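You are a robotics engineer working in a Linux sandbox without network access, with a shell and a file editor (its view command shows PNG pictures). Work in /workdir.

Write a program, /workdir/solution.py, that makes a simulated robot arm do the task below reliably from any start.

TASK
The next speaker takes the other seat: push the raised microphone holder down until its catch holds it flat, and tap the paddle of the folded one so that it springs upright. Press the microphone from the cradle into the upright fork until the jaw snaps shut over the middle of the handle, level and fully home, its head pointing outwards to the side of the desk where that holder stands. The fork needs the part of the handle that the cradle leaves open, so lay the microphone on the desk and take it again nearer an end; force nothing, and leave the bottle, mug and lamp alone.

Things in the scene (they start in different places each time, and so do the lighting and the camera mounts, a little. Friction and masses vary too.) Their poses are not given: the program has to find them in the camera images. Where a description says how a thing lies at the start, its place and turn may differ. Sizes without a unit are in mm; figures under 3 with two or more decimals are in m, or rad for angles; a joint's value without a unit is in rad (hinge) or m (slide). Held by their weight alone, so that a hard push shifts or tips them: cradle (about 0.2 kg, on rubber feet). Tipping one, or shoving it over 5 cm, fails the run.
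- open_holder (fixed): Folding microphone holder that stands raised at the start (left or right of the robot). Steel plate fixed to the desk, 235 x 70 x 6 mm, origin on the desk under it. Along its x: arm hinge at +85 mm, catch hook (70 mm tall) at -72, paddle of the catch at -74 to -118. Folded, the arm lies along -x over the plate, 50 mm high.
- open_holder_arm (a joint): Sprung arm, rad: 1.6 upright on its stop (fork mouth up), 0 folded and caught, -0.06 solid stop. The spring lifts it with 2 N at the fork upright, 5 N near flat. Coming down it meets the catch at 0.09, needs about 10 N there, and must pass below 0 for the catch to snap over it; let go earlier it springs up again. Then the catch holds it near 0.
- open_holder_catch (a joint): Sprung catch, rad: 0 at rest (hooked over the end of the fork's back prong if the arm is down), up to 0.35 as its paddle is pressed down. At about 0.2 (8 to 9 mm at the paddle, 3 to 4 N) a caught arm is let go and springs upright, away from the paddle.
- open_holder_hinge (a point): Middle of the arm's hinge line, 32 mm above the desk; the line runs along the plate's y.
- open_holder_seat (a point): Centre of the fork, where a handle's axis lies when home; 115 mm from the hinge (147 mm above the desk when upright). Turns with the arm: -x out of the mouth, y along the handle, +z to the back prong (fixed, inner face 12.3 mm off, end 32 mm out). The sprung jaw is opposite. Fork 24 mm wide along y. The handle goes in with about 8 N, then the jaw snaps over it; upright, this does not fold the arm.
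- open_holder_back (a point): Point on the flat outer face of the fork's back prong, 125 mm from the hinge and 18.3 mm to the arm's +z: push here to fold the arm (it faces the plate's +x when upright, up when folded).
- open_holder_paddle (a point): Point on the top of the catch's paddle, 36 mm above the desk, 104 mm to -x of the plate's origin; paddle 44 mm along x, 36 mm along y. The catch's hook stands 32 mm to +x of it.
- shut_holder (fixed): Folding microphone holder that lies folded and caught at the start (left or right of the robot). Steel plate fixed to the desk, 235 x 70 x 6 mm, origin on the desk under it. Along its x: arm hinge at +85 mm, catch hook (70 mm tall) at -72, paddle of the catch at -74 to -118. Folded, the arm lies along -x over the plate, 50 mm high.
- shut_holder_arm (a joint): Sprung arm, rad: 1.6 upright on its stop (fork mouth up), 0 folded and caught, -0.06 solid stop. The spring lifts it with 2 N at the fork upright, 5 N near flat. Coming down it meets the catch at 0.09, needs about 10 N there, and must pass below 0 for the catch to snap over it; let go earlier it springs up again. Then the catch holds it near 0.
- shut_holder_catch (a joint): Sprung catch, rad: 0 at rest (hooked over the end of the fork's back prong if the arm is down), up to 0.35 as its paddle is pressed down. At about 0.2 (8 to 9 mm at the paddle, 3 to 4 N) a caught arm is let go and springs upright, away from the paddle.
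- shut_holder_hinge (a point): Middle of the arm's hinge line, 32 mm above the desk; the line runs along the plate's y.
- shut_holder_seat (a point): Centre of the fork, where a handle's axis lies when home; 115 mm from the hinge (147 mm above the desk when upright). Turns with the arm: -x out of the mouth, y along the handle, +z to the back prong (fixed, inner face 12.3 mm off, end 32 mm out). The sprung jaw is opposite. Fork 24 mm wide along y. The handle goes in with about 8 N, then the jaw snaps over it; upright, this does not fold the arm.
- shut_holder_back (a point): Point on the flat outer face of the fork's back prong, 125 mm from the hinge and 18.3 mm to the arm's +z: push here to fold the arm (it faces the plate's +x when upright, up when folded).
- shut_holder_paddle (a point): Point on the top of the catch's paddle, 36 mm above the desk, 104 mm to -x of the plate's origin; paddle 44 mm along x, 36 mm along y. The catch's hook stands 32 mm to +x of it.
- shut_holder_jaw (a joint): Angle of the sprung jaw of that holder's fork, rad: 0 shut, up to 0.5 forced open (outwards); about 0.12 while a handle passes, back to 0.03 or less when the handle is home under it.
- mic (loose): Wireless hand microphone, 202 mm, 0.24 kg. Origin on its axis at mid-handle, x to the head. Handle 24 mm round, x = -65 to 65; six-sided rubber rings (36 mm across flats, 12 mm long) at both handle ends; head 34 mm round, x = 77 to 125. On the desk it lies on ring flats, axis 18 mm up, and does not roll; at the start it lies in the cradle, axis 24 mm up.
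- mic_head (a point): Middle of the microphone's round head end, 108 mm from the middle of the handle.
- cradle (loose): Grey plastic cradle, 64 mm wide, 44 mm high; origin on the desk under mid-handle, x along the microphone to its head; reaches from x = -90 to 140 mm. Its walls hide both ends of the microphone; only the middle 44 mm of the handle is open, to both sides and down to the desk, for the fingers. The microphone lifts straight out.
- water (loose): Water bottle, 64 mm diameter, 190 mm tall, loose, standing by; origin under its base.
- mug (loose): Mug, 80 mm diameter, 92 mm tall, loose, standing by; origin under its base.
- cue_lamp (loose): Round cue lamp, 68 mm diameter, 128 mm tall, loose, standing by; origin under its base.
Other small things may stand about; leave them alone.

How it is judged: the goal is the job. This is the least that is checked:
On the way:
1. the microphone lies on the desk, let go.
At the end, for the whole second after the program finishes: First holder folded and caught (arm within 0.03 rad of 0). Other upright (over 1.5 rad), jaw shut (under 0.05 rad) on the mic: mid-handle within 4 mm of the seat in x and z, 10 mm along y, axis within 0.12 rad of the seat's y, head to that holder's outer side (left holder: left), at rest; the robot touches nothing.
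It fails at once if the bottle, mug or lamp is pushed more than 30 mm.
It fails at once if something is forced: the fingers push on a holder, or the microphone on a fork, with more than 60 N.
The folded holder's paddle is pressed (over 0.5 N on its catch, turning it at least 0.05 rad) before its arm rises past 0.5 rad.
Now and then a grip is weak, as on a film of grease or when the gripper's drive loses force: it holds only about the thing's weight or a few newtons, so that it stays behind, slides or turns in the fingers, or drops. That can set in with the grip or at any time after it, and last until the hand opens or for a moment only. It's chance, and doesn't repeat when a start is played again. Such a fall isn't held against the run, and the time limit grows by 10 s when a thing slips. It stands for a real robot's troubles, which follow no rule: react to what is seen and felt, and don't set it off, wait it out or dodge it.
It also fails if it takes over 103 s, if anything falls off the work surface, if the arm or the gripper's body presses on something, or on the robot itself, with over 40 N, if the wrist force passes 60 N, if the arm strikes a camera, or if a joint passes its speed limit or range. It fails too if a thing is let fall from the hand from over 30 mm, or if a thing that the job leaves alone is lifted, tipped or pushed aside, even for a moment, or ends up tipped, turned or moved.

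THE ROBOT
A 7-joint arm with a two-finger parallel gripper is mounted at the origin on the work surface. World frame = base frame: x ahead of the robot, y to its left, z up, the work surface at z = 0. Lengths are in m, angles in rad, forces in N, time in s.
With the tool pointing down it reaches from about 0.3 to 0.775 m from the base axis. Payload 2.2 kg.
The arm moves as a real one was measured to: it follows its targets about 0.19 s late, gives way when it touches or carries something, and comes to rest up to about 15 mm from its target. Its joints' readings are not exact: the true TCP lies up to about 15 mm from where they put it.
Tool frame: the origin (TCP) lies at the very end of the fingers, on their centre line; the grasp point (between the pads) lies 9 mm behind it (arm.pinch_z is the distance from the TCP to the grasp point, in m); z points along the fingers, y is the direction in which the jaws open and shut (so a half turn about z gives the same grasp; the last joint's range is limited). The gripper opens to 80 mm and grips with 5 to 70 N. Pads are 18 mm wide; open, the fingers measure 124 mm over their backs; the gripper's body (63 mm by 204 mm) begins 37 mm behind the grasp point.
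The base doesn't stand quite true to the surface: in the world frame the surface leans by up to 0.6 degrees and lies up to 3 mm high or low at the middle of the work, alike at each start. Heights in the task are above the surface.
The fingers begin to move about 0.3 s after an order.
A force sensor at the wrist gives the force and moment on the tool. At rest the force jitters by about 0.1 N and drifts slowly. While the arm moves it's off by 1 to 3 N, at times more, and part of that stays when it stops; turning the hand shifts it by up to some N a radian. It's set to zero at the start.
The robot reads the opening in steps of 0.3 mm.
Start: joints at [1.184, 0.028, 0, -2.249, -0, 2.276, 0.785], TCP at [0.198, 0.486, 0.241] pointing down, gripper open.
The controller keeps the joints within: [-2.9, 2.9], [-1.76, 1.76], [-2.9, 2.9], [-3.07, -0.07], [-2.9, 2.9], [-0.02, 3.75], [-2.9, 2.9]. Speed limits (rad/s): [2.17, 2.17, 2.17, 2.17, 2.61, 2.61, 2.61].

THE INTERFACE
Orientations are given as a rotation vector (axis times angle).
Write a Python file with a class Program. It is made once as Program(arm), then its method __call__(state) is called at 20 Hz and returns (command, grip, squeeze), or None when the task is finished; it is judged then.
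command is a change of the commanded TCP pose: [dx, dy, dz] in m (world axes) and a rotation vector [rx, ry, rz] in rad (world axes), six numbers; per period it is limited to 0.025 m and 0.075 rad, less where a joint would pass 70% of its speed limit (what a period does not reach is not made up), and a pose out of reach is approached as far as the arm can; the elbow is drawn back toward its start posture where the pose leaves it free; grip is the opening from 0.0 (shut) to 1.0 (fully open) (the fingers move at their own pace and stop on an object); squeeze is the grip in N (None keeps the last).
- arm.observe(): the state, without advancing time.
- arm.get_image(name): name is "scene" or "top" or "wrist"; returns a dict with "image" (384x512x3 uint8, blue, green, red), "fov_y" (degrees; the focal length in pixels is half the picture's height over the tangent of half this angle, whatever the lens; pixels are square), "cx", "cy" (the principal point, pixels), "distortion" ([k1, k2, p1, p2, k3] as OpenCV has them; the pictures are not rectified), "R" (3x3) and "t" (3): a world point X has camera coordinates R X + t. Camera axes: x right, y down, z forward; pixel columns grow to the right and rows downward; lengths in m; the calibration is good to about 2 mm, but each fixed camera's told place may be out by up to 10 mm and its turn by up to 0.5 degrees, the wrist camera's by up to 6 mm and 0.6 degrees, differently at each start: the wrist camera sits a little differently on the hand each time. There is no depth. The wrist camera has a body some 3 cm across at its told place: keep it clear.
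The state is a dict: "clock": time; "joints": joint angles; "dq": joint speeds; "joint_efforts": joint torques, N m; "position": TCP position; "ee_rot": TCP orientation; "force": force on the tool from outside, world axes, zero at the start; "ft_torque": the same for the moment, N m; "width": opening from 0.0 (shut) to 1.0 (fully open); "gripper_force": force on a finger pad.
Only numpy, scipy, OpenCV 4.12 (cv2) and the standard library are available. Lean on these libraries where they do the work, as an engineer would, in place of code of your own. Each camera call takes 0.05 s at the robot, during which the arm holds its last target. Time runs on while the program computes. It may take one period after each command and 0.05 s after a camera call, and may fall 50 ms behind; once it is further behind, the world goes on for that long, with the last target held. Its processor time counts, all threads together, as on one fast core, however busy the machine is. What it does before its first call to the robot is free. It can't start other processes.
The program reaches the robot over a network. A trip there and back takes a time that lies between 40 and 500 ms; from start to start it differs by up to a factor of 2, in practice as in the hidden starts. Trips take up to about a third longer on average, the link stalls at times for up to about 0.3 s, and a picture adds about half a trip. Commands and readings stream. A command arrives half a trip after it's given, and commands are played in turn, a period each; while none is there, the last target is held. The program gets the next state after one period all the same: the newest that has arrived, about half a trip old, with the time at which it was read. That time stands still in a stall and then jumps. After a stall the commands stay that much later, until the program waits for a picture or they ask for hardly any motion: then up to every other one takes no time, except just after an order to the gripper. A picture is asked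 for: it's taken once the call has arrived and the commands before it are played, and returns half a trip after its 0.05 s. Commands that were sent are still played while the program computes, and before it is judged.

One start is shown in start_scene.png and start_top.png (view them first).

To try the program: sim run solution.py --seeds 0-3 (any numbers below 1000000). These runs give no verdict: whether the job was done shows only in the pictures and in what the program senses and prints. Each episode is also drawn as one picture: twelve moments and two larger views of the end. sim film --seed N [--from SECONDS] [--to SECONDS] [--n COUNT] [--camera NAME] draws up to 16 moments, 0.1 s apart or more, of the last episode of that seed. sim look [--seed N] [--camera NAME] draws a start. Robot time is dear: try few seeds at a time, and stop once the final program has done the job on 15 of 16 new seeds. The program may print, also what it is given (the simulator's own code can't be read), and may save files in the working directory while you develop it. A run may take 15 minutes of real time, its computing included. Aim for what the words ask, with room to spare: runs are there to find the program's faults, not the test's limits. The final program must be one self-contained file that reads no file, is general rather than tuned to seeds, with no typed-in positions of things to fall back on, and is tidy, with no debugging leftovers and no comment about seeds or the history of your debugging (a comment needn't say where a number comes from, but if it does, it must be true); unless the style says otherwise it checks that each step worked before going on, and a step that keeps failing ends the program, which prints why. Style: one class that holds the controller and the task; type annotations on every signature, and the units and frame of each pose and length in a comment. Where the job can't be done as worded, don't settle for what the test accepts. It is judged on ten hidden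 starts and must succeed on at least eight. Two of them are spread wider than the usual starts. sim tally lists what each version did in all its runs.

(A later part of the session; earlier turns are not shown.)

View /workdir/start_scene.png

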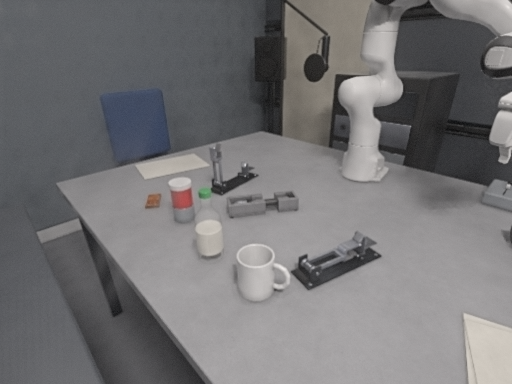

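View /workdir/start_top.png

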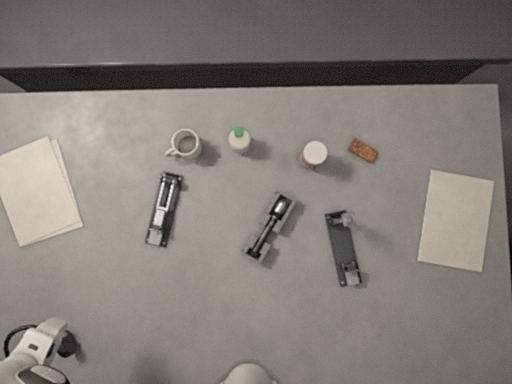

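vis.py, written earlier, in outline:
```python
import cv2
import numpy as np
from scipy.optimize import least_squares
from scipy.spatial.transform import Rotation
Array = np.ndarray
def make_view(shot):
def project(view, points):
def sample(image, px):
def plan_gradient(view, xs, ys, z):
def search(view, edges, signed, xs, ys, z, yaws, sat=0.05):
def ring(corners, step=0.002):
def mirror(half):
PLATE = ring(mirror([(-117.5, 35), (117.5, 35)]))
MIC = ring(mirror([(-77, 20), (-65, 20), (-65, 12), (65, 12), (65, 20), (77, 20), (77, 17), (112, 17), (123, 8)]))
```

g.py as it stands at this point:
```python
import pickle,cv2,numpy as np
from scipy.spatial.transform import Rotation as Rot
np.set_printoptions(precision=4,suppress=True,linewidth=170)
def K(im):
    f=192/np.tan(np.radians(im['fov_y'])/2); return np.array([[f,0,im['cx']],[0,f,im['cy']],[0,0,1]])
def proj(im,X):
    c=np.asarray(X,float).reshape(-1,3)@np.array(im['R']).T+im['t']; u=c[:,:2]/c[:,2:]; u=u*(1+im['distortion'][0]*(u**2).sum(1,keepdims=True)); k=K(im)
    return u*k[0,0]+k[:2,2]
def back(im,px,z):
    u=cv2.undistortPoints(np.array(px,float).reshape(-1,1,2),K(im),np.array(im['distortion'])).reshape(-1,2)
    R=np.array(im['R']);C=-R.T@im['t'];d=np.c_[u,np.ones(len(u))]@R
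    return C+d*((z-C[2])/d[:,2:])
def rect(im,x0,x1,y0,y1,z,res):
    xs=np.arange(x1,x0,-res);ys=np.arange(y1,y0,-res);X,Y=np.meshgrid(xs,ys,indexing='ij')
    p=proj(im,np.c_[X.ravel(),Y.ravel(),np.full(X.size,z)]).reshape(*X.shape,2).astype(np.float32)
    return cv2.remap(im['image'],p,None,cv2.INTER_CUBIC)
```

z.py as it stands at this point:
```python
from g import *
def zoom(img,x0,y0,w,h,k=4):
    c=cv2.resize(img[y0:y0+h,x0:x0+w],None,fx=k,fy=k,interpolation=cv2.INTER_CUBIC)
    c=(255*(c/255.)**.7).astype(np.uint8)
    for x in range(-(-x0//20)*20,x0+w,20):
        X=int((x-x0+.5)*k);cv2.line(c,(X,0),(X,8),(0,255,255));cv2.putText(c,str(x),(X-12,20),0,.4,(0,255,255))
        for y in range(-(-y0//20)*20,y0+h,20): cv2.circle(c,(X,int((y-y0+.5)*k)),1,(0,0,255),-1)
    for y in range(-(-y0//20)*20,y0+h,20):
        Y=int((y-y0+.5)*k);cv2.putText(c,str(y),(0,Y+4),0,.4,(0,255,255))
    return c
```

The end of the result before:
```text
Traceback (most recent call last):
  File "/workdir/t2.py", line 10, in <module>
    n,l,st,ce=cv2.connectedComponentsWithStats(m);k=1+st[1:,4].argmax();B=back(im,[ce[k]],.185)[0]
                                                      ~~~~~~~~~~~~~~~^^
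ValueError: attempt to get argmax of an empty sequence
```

```bash
cd /workdir; sed -i 's/>25).astype/>12).astype/' t2.py; python3 t2.py
```

```text
hook-cradle [0.033 0.036 0.036 0.04  0.041 0.052] [ 51   7  85 102  55  20] [0.271 0.28  0.331] [71. 67.  1.]
bottle-cradle [0.06  0.068 0.072 0.072 0.081 0.088] [ 64  66 131   1  73  32] [0.324 0.34  0.352] [121. 130.  11.]
mug-cradle [-0.022 -0.011  0.013  0.024  0.047  0.049] [ 84 109 135  25  64  20] [0.264 0.264 0.267] [27. 31. 86.]
bottle-insert [0.018 0.084 0.088 0.093 0.096 0.114] [ 28  31   9  90 121 111] [0.442 0.459 0.468] [ 60.  30. 128.]
bottle-fold [0.004 0.062 0.09  0.098 0.114 0.118] [ 12  66  26 124 135  85] [0.415 0.424 0.526] [117. 116.  49.]
lamp-fold [-0.036  0.014  0.029  0.05   0.079  0.1  ] [ 66  35  51 109  63  52] [0.326 0.327 0.351] [ 29. 100.  87.]
lamp-mic [-0.035 -0.027 -0.02  -0.014 -0.006  0.008] [83 20 59 39 22  6] [0.212 0.214 0.27 ] [66. 71. 65.]
r_pad [0.396 0.403 0.409 0.412 0.421 0.422] [ 54  78   6  52 130  43] [0.598 0.601 0.609] [ 92.  63. 108.]
r_seat [0.524 0.536 0.545 0.547 0.551 0.561] [54 52 65 76 77 78] [0.731 0.731 0.733] [112.  99. 105.]
r_fold0 [0.559 0.56  0.562 0.565 0.566 0.576] [  1  15  83 110 104  29] [0.744 0.747 0.751] [51. 13. 72.]
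r_fold1 [0.442 0.445 0.453 0.453 0.457 0.461] [  1  91  62 110  34 128] [0.607 0.61  0.643] [51. 33. 35.]
shyaw [-0.314 -0.314 -0.314 -0.262 -0.262 -0.262] [52 70 92  2 30 21] [0.314 0.314 0.314] [49. 61. 60.]
opyaw [-0.733 -0.681 -0.628 -0.628 -0.576 -0.524] [123  15  93  59  40 102] [0.576 0.576 0.733] [ 97. 134. 126.]
```

```bash
cd /workdir; python3 -c "
import cv2,numpy as np
o=[cv2.resize(cv2.imread(f'd/top/{s}.png')[80:290,110:390],None,fx=1.5,fy=1.5,interpolation=cv2.INTER_CUBIC) for s in (84,109,135,25,66,35,12,28,83,20,59,22)]
cv2.imwrite('m.png',np.vstack([np.hstack(o[i:i+4]) for i in range(0,12,4)]))"
```

View /workdir/m.png

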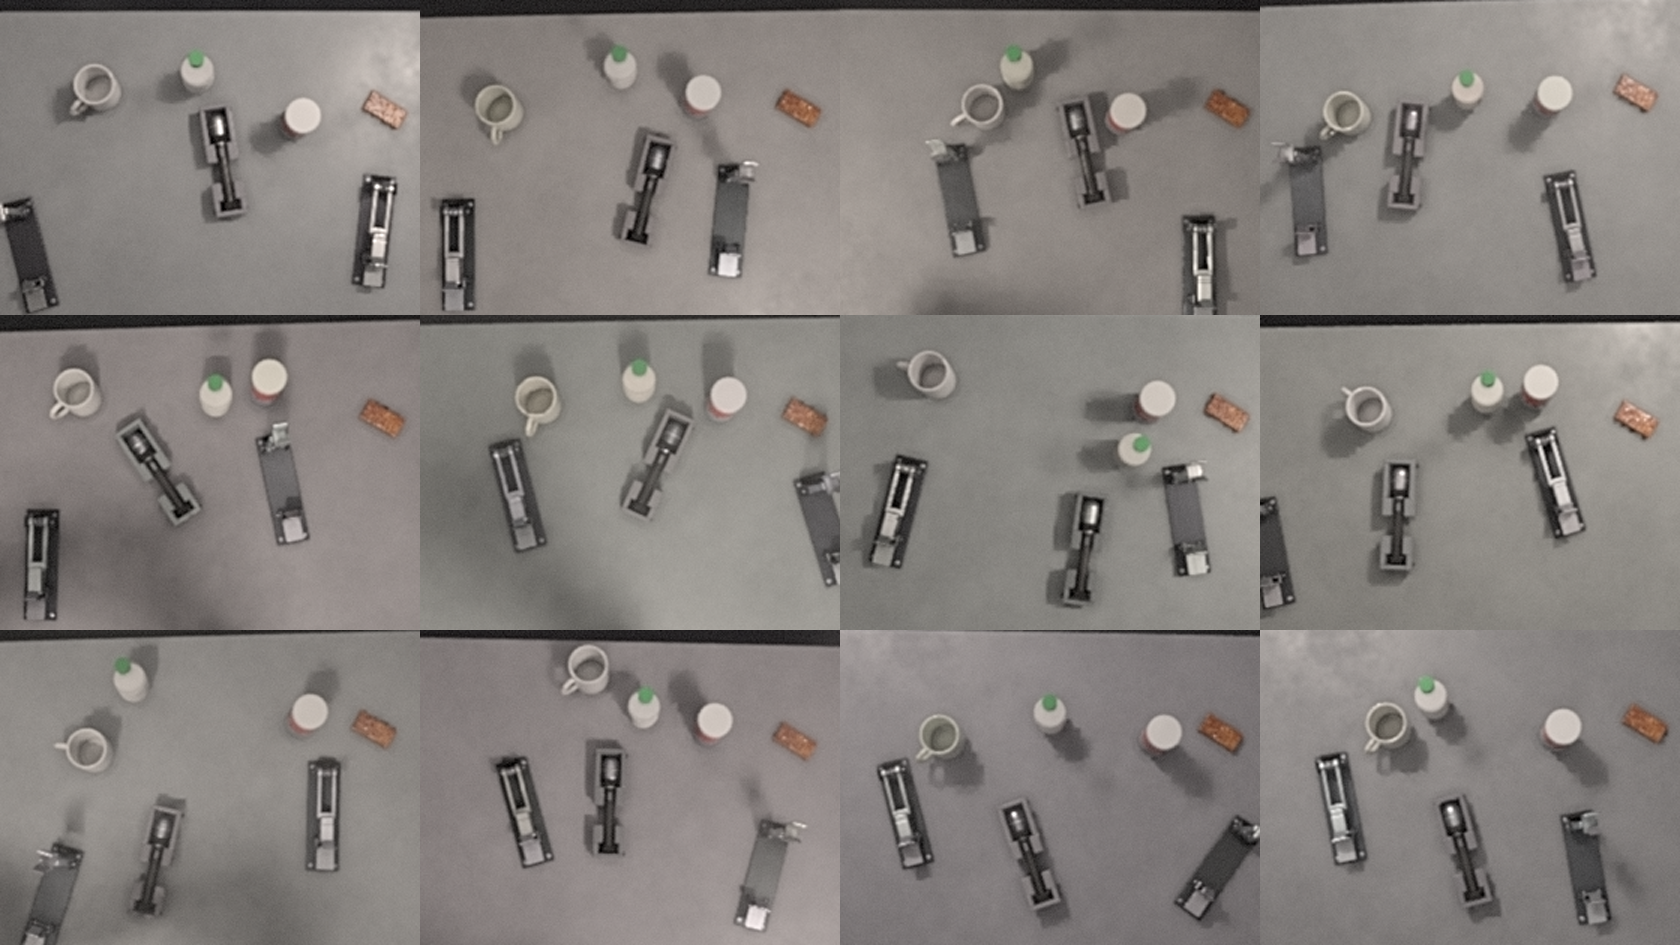

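```bash
cd /workdir; cat >> vis.py <<'E'

import itertools
def place(pose, points):
    return pose[:3] + points @ Rotation.from_euler("ZYX", pose[3:]).as_matrix().T
def box(xs, ys, zs):
    return np.array(list(itertools.product(xs, ys, zs))) * 1e-3
def rod(profile, sides=24):
    turn = np.arange(sides) * 2 * np.pi / sides
    return np.array([(x, r * np.cos(a), r * np.sin(a)) for x, r in profile for a in turn]) * 1e-3
def disc(x, y, z, r):
    turn = np.arange(10) * np.pi / 5
    return np.c_[x + r * np.cos(turn), y + r * np.sin(turn), np.full(10, z)] * 1e-3

def outline(view, pose, model):
    hulls = []
    for layer, shade, corners in model:
        px = project(view, place(pose, corners))
        order = cv2.convexHull(px.astype(np.float32), returnPoints=False)[:, 0]
        along = np.roll(px[order], -1, 0) - px[order]
        length = np.linalg.norm(along, axis=1) + 1e-9
        hulls.append((corners[order], px[order], length, np.c_[along[:, 1], -along[:, 0]] / length[:, None]))
    rows = []
    for k, ((layer, shade, _), (corners, _, length, normal)) in enumerate(zip(model, hulls)):
        if shade is None:
            continue
        ends = np.r_[0, np.cumsum(length)]
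        at = np.linspace(0, ends[-1], int(np.clip(ends[-1] / 4, 14, 200)), endpoint=False) + 0.5
        points = np.column_stack([np.interp(at, ends, np.r_[c, c[0]]) for c in corners.T])
        normals = normal[np.searchsorted(ends, at) - 1]
        px = project(view, place(pose, points))
        seen = (px > 4).all(1) & (px < view["limit"]).all(1)
        for j, (_, other, _, faces) in enumerate(hulls):
            if j != k and model[j][0] >= layer:
                seen &= (px @ faces.T - (other * faces).sum(1)).max(1) > 1.0
        rows.append(np.c_[points, normals, np.full(len(at), shade)][seen])
    return np.vstack(rows)

def profile(view, px, normals, shade, reach):
    steps = np.arange(-reach - 1, reach + 1.1, 0.5)
    line = sample(view["log"], px[:, None] + steps[:, None] * normals[:, None])
    slope = line[:, 2:] - line[:, :-2]
    return steps[1:-1], np.where(shade[:, None] == 0, np.abs(slope), slope * shade[:, None])

def refine(view, pose, model, spread, reaches=(6, 3, 2), prior=None):
    prior = pose.copy() if prior is None else prior
    for reach in reaches:
        edge = outline(view, pose, model)
        points, normals = edge[:, :3], edge[:, 3:5]
        px = project(view, place(pose, points))
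        steps, slope = profile(view, px, normals, edge[:, 5], reach)
        best = (slope * np.exp(-0.5 * (steps / reach) ** 2)).argmax(1).clip(1, len(steps) - 2)
        a, b, c = (slope[np.arange(len(px)), best + k] for k in (-1, 0, 1))
        found = (b > 0.02) & (b >= a) & (b >= c)
        shift = steps[best] + 0.25 * (a - c) / np.minimum(a - 2 * b + c, -1e-6)
        goal = (px * normals).sum(1) + shift
        if found.sum() < 12: return pose, 0.0
        def misses(trial): return (project(view, place(trial, points)) * normals).sum(1) - goal
        def cost(trial):
            m = misses(trial)[found]; s = reach / 4
            return np.r_[np.sign(m) * s * np.sqrt(np.log1p((m / s) ** 2)) / 1.5, (trial - prior) / spread]
        pose = least_squares(cost, pose, x_scale=[1, 1, 1, 10, 10, 10], max_nfev=8, xtol=1e-5, method="lm" if 0 else "trf").x
    return pose, float(np.mean(found & (np.abs(misses(pose)) < 1.2)))

def draw(view, pose, model, k=2, crop=None):
    d = cv2.resize((255*(view['image']/255.)**.75).astype(np.uint8), None, fx=k, fy=k, interpolation=cv2.INTER_CUBIC)
    e = outline(view, pose, model)
    for q, s in zip(project(view, place(pose, e[:, :3])), e[:, 5]):
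        cv2.circle(d, (int((q[0] + .5) * k), int((q[1] + .5) * k)), 1, {1: (0, 0, 255), 0: (0, 255, 0), -1: (255, 80, 0)}[int(s)], -1)
    return d
E
cat > t3.py <<'E'
from vis import *
import g,pickle,time
ims,log=pickle.load(open('d/ex2.pkl','rb'))
W=[make_view(im) for n,im,_,_ in ims if n=='wrist'][1:];S=[im for n,im,_,_ in ims if n=='wrist'][1:]
for v in W: v['limit']=np.array([508,318])
base=[(0,0,box((-117.5,117.5),(-35,35),(0,6))),(2,None,box((-122,-55),(-18,18),(20,36))),(2,None,box((-78,-58),(-18,18),(30,72)))]
up=[(2,None,box((70,105),(-18,18),(20,125))),(2,None,box((62,108),(-14,14),(125,180))),(2,None,box((68,102),(-27,27),(6,44)))]
o=[];P={}
for i in (0,1,2,3,6,9):
    v=W[i];c=(.49,.305,-.28) if i<9 else (.52,-.182,.12)
    xs=c[0]+np.arange(-.04,.04,.002);ys=c[1]+np.arange(-.04,.04,.002);yaws=c[2]+np.arange(-.09,.1,.03)
    t0=time.time();Sx=search(v,PLATE,False,xs,ys,.005,yaws);k,a,b=np.unravel_index(Sx.argmax(),Sx.shape)
    m=base+(up if i<9 else [])
    p,q=refine(v,np.array([xs[a],ys[b],0,yaws[k],0,0]),m,np.array([.02,.02,.01,.1,.008,.008]));P[i]=p
    print(i,p,q,time.time()-t0);o.append(draw(v,p,m))
    G=np.stack(np.meshgrid(np.arange(-.125,.125,.0002),np.arange(-.04,.04,.0002),[.007],indexing='xy'),-1)[:,:,0]
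    L=sample(v['log'],project(v,place(p,G)))
    for sx in (-1,1):
        for sy in (-1,1):
            m_=np.hypot(G[...,0]-sx*.108,G[...,1]-sy*.026)<.007;l=L[m_];w=l>(l.max()+np.percentile(l,20))/2
            print('   ',G[m_][w].mean(0)[:2]*1e3,np.sqrt(w.sum()*.04/np.pi).round(1),end='')
    print()
pickle.dump(P,open('d/P.pkl','wb'))
cv2.imwrite('m.png',np.vstack([np.hstack(o[i:i+2]) for i in range(0,6,2)]))
E
python3 t3.py
```

View /workdir/m.png

```text
0 [ 0.4866  0.2917 -0.0014 -0.3768  0.0009  0.0007] 0.6890756302521008 0.18379449844360352
    [-107.8861  -25.0837] 4.7    [-107.3258   27.2049] 4.5    [105.3555 -27.0721] 4.0    [105.5758  28.1006] 4.2
1 [ 0.4856  0.2941  0.0038 -0.3723 -0.0008 -0.    ] 0.6530612244897959 0.15592598915100098
    [-105.9402  -27.7142] 3.9    [-104.257    25.8264] 3.9    [105.604  -27.5602] 4.1    [105.5349  26.9389] 4.0
2 [ 0.4914  0.287   0.0016 -0.3787 -0.0005  0.0012] 0.8074074074074075 0.15355515480041504
    [-109.5972  -24.4672] 5.1    [-107.2325   26.2733] 4.6    [106.4481 -27.3188] 5.6    [104.9031  26.9512] 3.9
3 [ 0.4918  0.2864  0.001  -0.3795 -0.0019 -0.0002] 0.823076923076923 0.15315747261047363
    [-109.6025  -24.9671] 5.3    [-108.2209   26.1695] 4.5    [104.7716 -27.1597] 4.5    [104.7814  27.1683] 3.7
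6 [ 0.4915  0.2875  0.     -0.3839 -0.0019 -0.0004] 0.8661417322834646 0.1546616554260254
    [-107.9059  -23.4943] 3.7    [-106.3457   26.3909] 4.6    [104.7771 -27.2976] 4.3    [109.2987  27.7195] 4.1
9 [ 0.5157 -0.2032 -0.003   0.1371  0.0006 -0.0003] 0.7808219178082192 0.15487360954284668
    [-111.5256  -25.7641] 4.3    [-110.8822   27.5205] 4.4    [105.2365 -25.7607] 4.4    [105.4396  28.3408] 4.0
```

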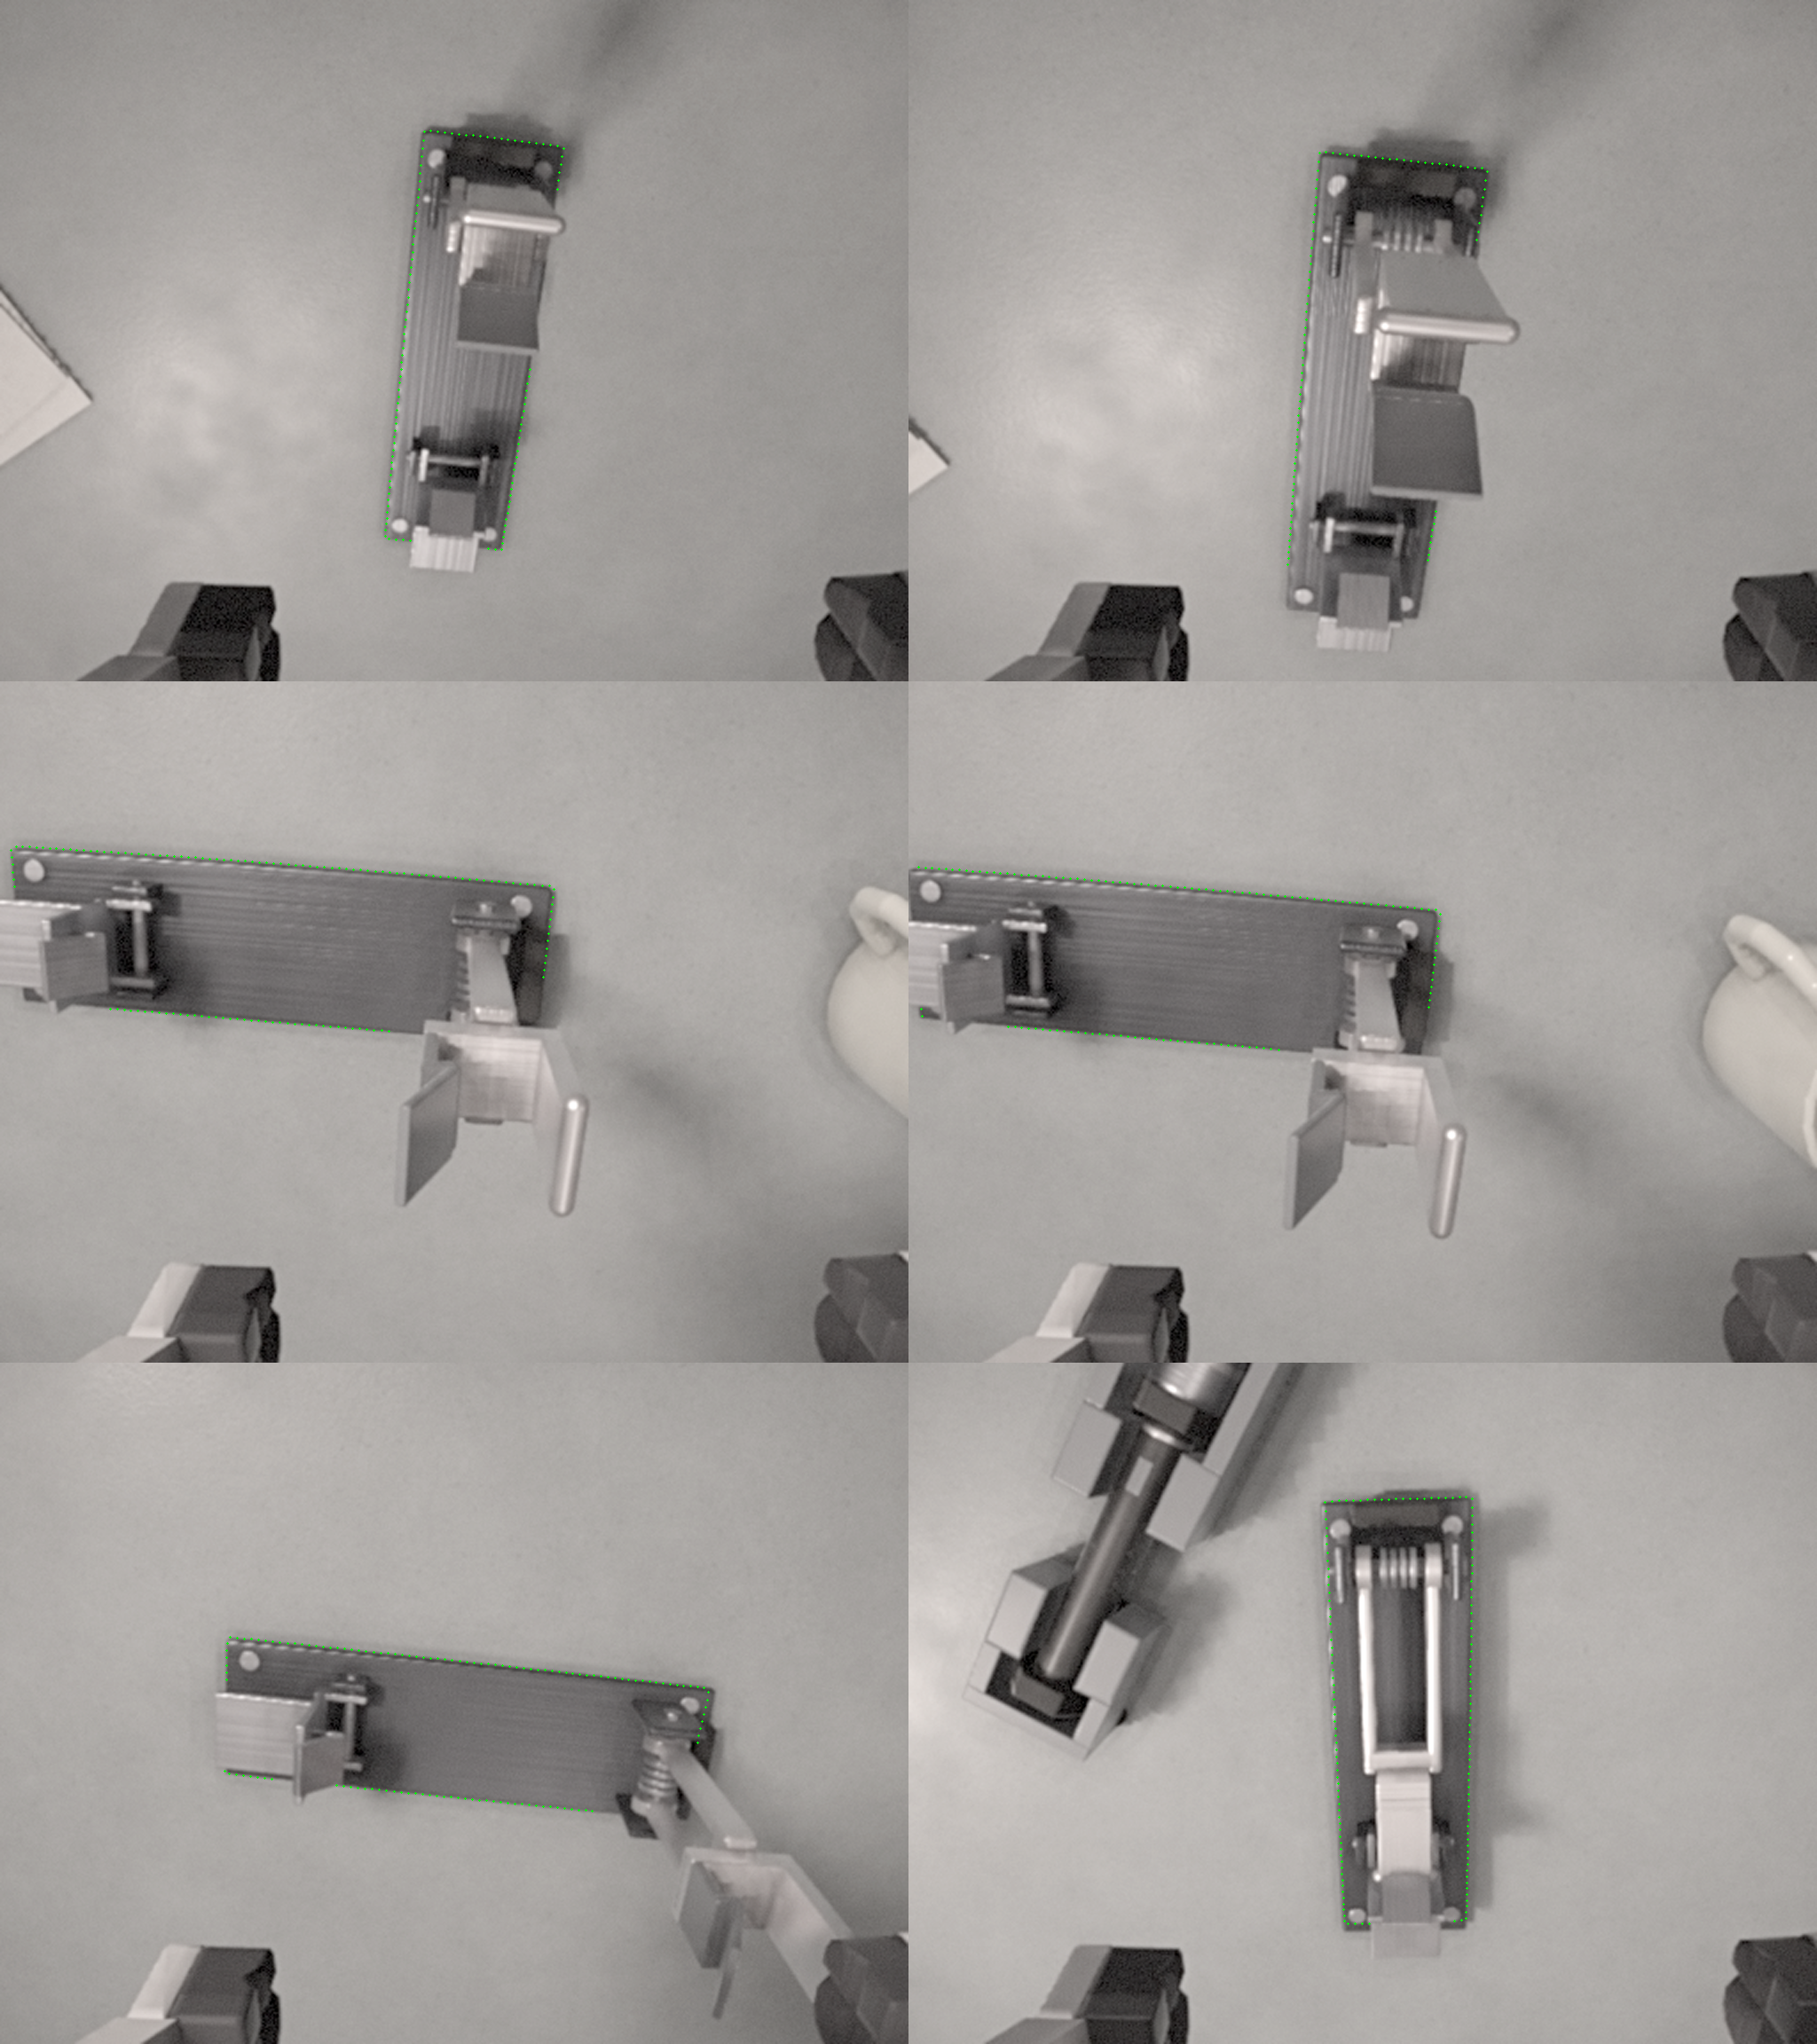

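```bash
cd /workdir; python3 -c "
from z import *
ims,log=pickle.load(open('d/ex2.pkl','rb'))
w=[im['image'] for n,im,_,_ in ims if n=='wrist'][1:]
cv2.imwrite('m.png',np.vstack([np.hstack([zoom(w[1],200,75,160,220,5),zoom(w[3],190,110,160,220,5)]),np.hstack([zoom(w[4],190,40,160,300,5)[:1500],zoom(w[5],170,84,160,300,5)[:1500]])]))
a=cv2.imread('m.png');cv2.imwrite('m.png',a[:1100]);cv2.imwrite('m2.png',a[1100:])"
```

View /workdir/m.png

View /workdir/m2.png

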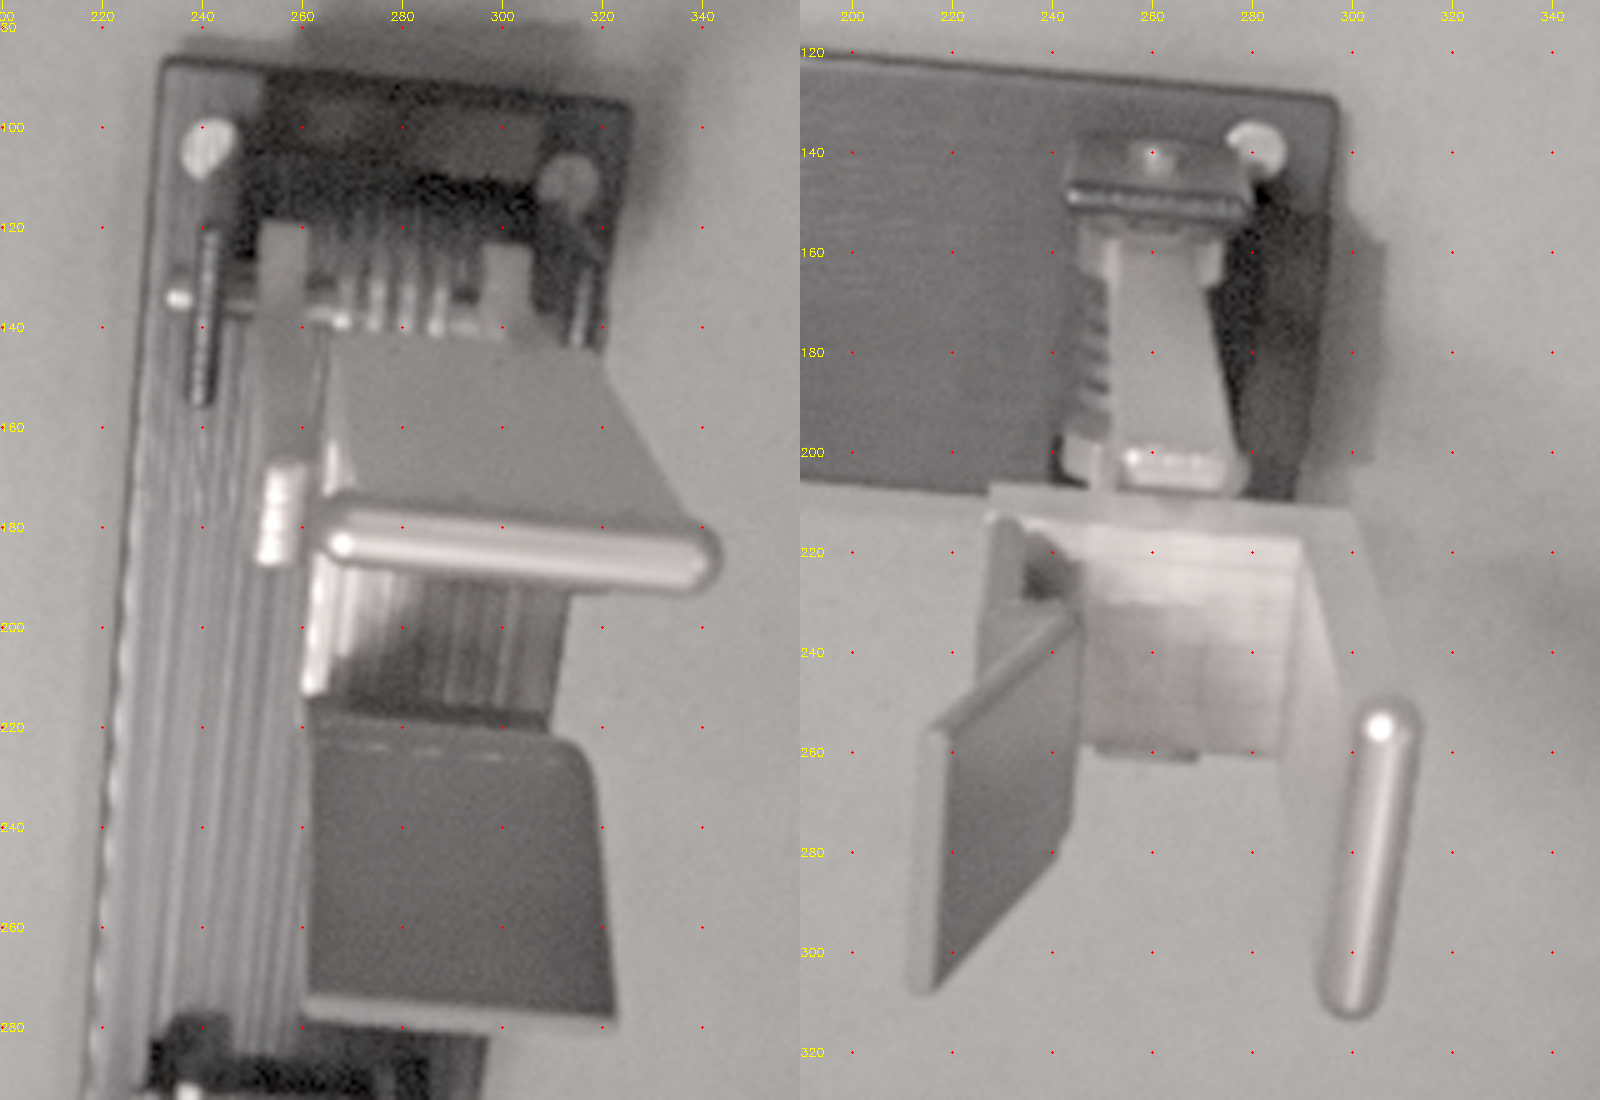

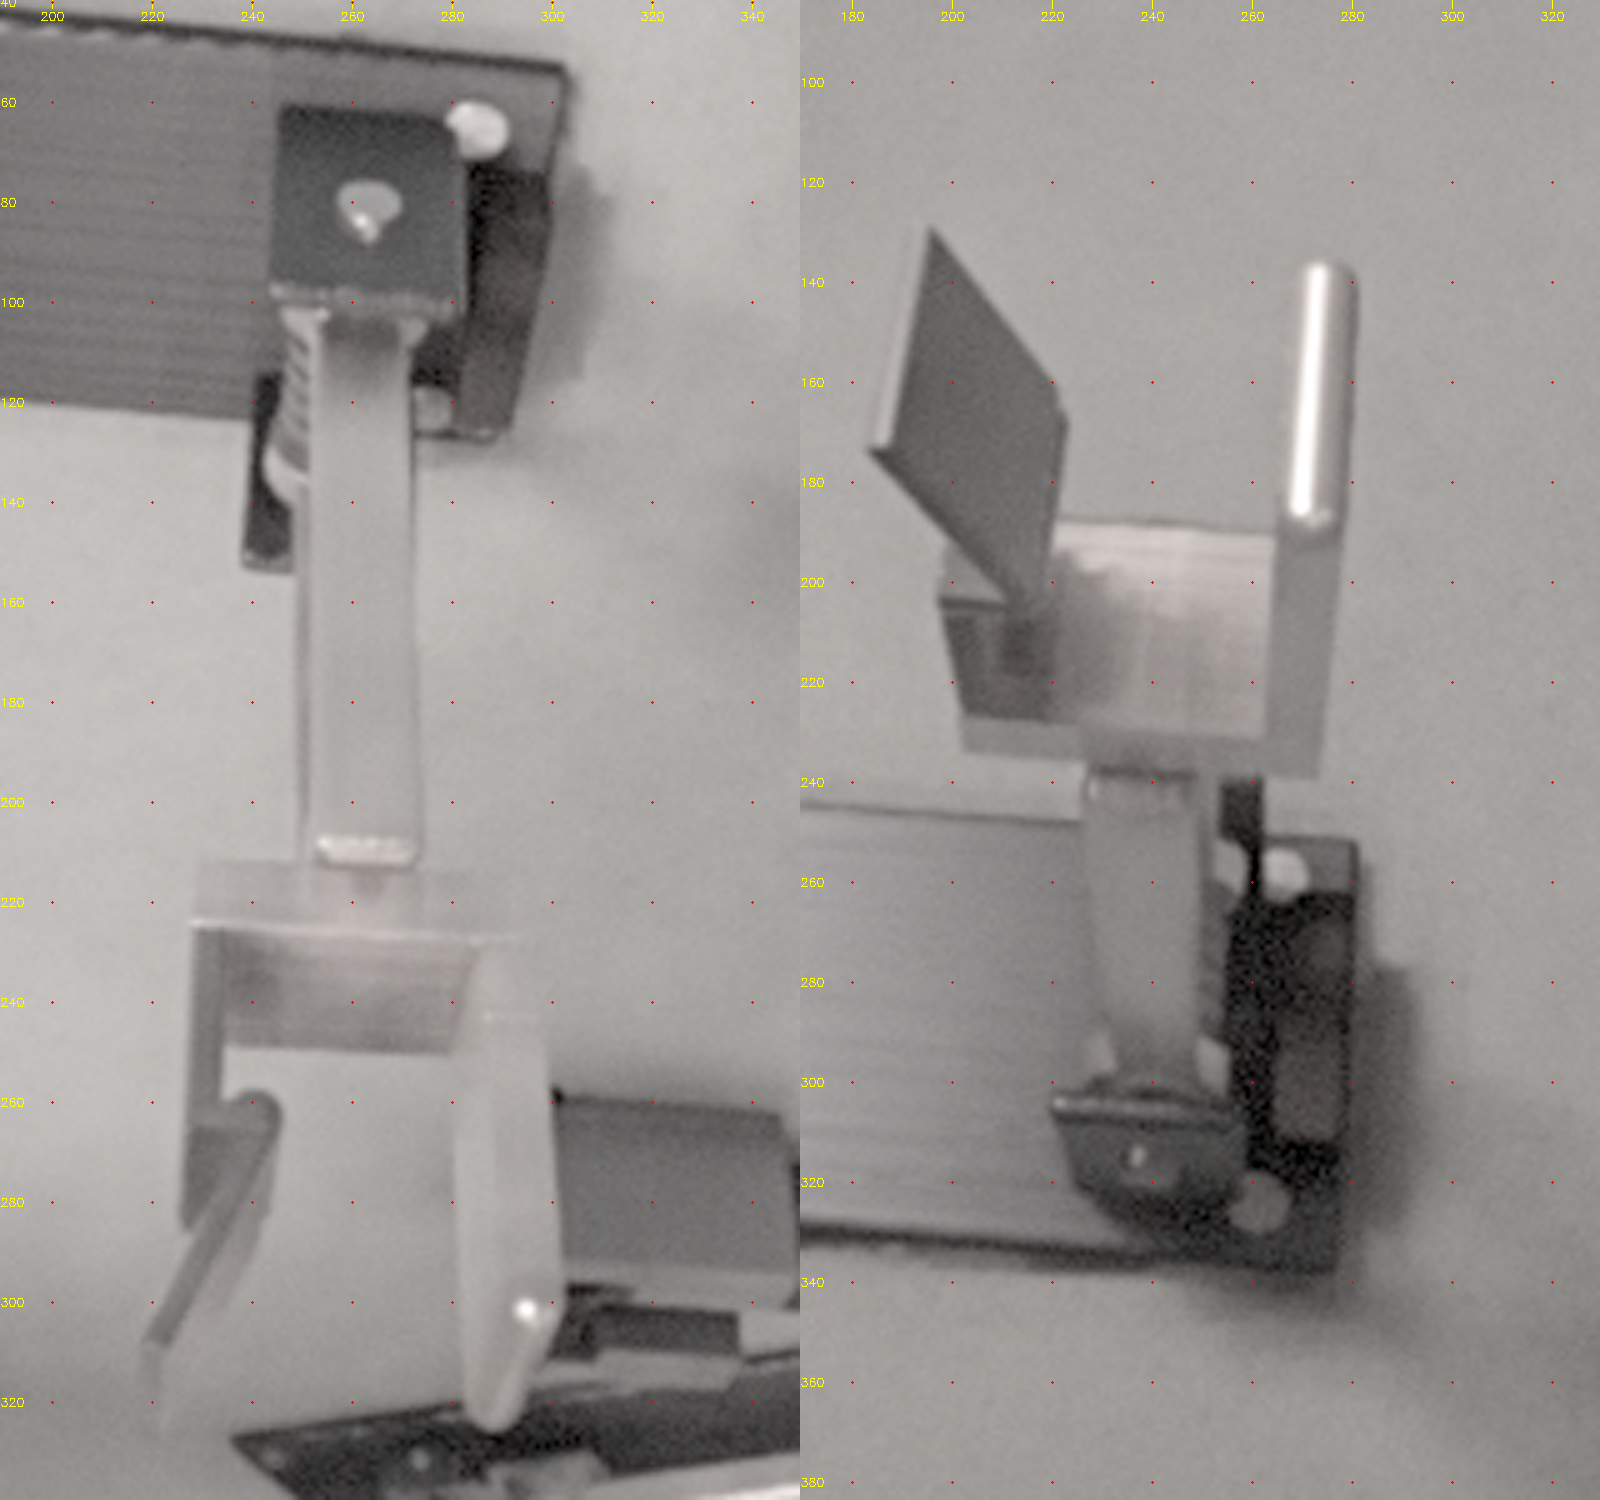

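```bash
cd /workdir; cat > ba.py <<'E'
from vis import *
import g,pickle
ims,log=pickle.load(open('d/ex2.pkl','rb'))
W=[make_view(im) for n,im,_,_ in ims if n=='wrist'][1:]
O={'cap':[(1,1,268,183),(3,1,307,256),(4,1,294,301),(5,1,275,141),(5,-1,272,186),(4,-1,289,319),(1,-1,337,187),(3,-1,300,307),(0,1,263,123),(0,-1,314,127)],
'fi':[(1,1,261,273),(3,1,219,258),(4,1,222,309),(5,1,196,129),(1,-1,323,277),(3,-1,217,306),(5,-1,187,172)],
'fo':[(1,1,260,278),(3,1,214,256),(4,1,218,308),(3,-1,211,307),(5,-1,183,173),(1,-1,323.5,281)],
'nose':[(4,1,246,263),(3,1,246,234),(3,-1,243.5,275),(5,1,223,168),(1,1,261.5,219)],
'rf':[(1,1,241,104),(3,1,281,139.5),(4,1,285,65.5),(5,1,265,258.5),(1,-1,313,111),(5,-1,261,324),(0,1,246,89),(0,-1,306,96),(6,1,388,192.5)],
'rn':[(3,1,12,117.5),(1,1,222.5,337),(1,-1,282,341),(0,1,225,297),(0,-1,276,301),(6,1,140,167.5)],
'cf':[(1,1,232,86),(3,1,297,129),(4,1,303,54),(5,1,281,251),(1,-1,326,95),(6,1,402,184)],
'cn':[(6,1,127.5,156),(0,1,217.5,304),(0,-1,283.5,310),(1,1,213,344)],
'pin':[(3,1,260.5,141),(4,1,263,80),(1,1,235,134),(5,-1,239,315),(6,1,378.5,198)],
'pad':[(6,1,121,186),(6,-1,120.5,228),(0,1,231,319),(0,-1,266,322)],
'base':[(3,1,227.5,206),(4,1,228.5,212),(5,-1,202,234)]}
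N=list(O);X0=dict(cap=(104,12,175),fi=(66,12,178),fo=(64,12,177),nose=(79,12,155),rf=(105,27,7),rn=(-108,27,7),cf=(117,35,6),cn=(-117,35,6),pin=(85,27,32),pad=(-118,18,36),base=(70,12,128))
def res(x):
    P=x[:33].reshape(-1,3);C=x[33:].reshape(-1,6);r=[]
    for n,p in zip(N,P):
        for v,s,a,b in O[n]: r+=list(project(W[v],place(np.array([.489,.29,0,-.38,0,0])+C[v],p*[1e-3,s*1e-3,1e-3]))-(a,b))
    return np.r_[r,(C/[.003,.003,.003,.01,.01,.01]).ravel(),(P[8,[0,2]]-[85,32])*10,(P[6,0]-P[7,0]-235)*3,(P[6:8,1]-35)*3,(P[6:8,2]-6)*3]
s=least_squares(res,np.r_[np.ravel([X0[n] for n in N]),np.zeros(42)],loss='soft_l1',x_scale='jac')
for n,p in zip(N,s.x[:33].reshape(-1,3)):print(n,p.round(1))
print(s.x[33:].reshape(-1,6)*1e3,np.abs(s.fun).max(),s.fun.std())
E
python3 ba.py; python3 -c "
from z import *
ims,log=pickle.load(open('d/ex2.pkl','rb'))
w=[im['image'] for n,im,_,_ in ims if n=='wrist'][1:]
cv2.imwrite('m.png',np.hstack([zoom(w[7],200,20,150,320,4),zoom(w[8],160,0,240,384,4)[:1280]]))"
```

View /workdir/m.png

```text
cap [101.   12.4 181.1]
fi [ 65.7  11.6 186. ]
fo [ 63.6  12.  185.9]
nose [ 76.5  10.6 159.4]
rf [101.5  26.7   9.2]
rn [-110.    27.1    8.6]
cf [113.5  35.    6. ]
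cn [-121.4   35.1    6. ]
pin [85.  28.6 32. ]
pad [-118.7   17.9   34.3]
base [ 66.5  12.6 129.7]
[[  0.9059   0.5325  -0.0178   6.7191  -4.4741  -2.1287]
 [ -0.1523   1.7702   1.0342  14.8086  -5.2279   0.4297]
 [  0.      -0.       0.      -0.      -0.      -0.    ]
 [  4.8743  -4.798   -0.5304   5.3851   1.8015  -3.8829]
 [  7.038   -5.788    6.6443   1.1759 -12.8009   7.7559]
 [ -2.6356   1.1184  -5.8915  13.054   10.1435 -15.0939]
 [  8.1884  -3.0509   4.2763   0.7338   3.913    0.8192]] 3.743825582731347 0.7699450773308709
```

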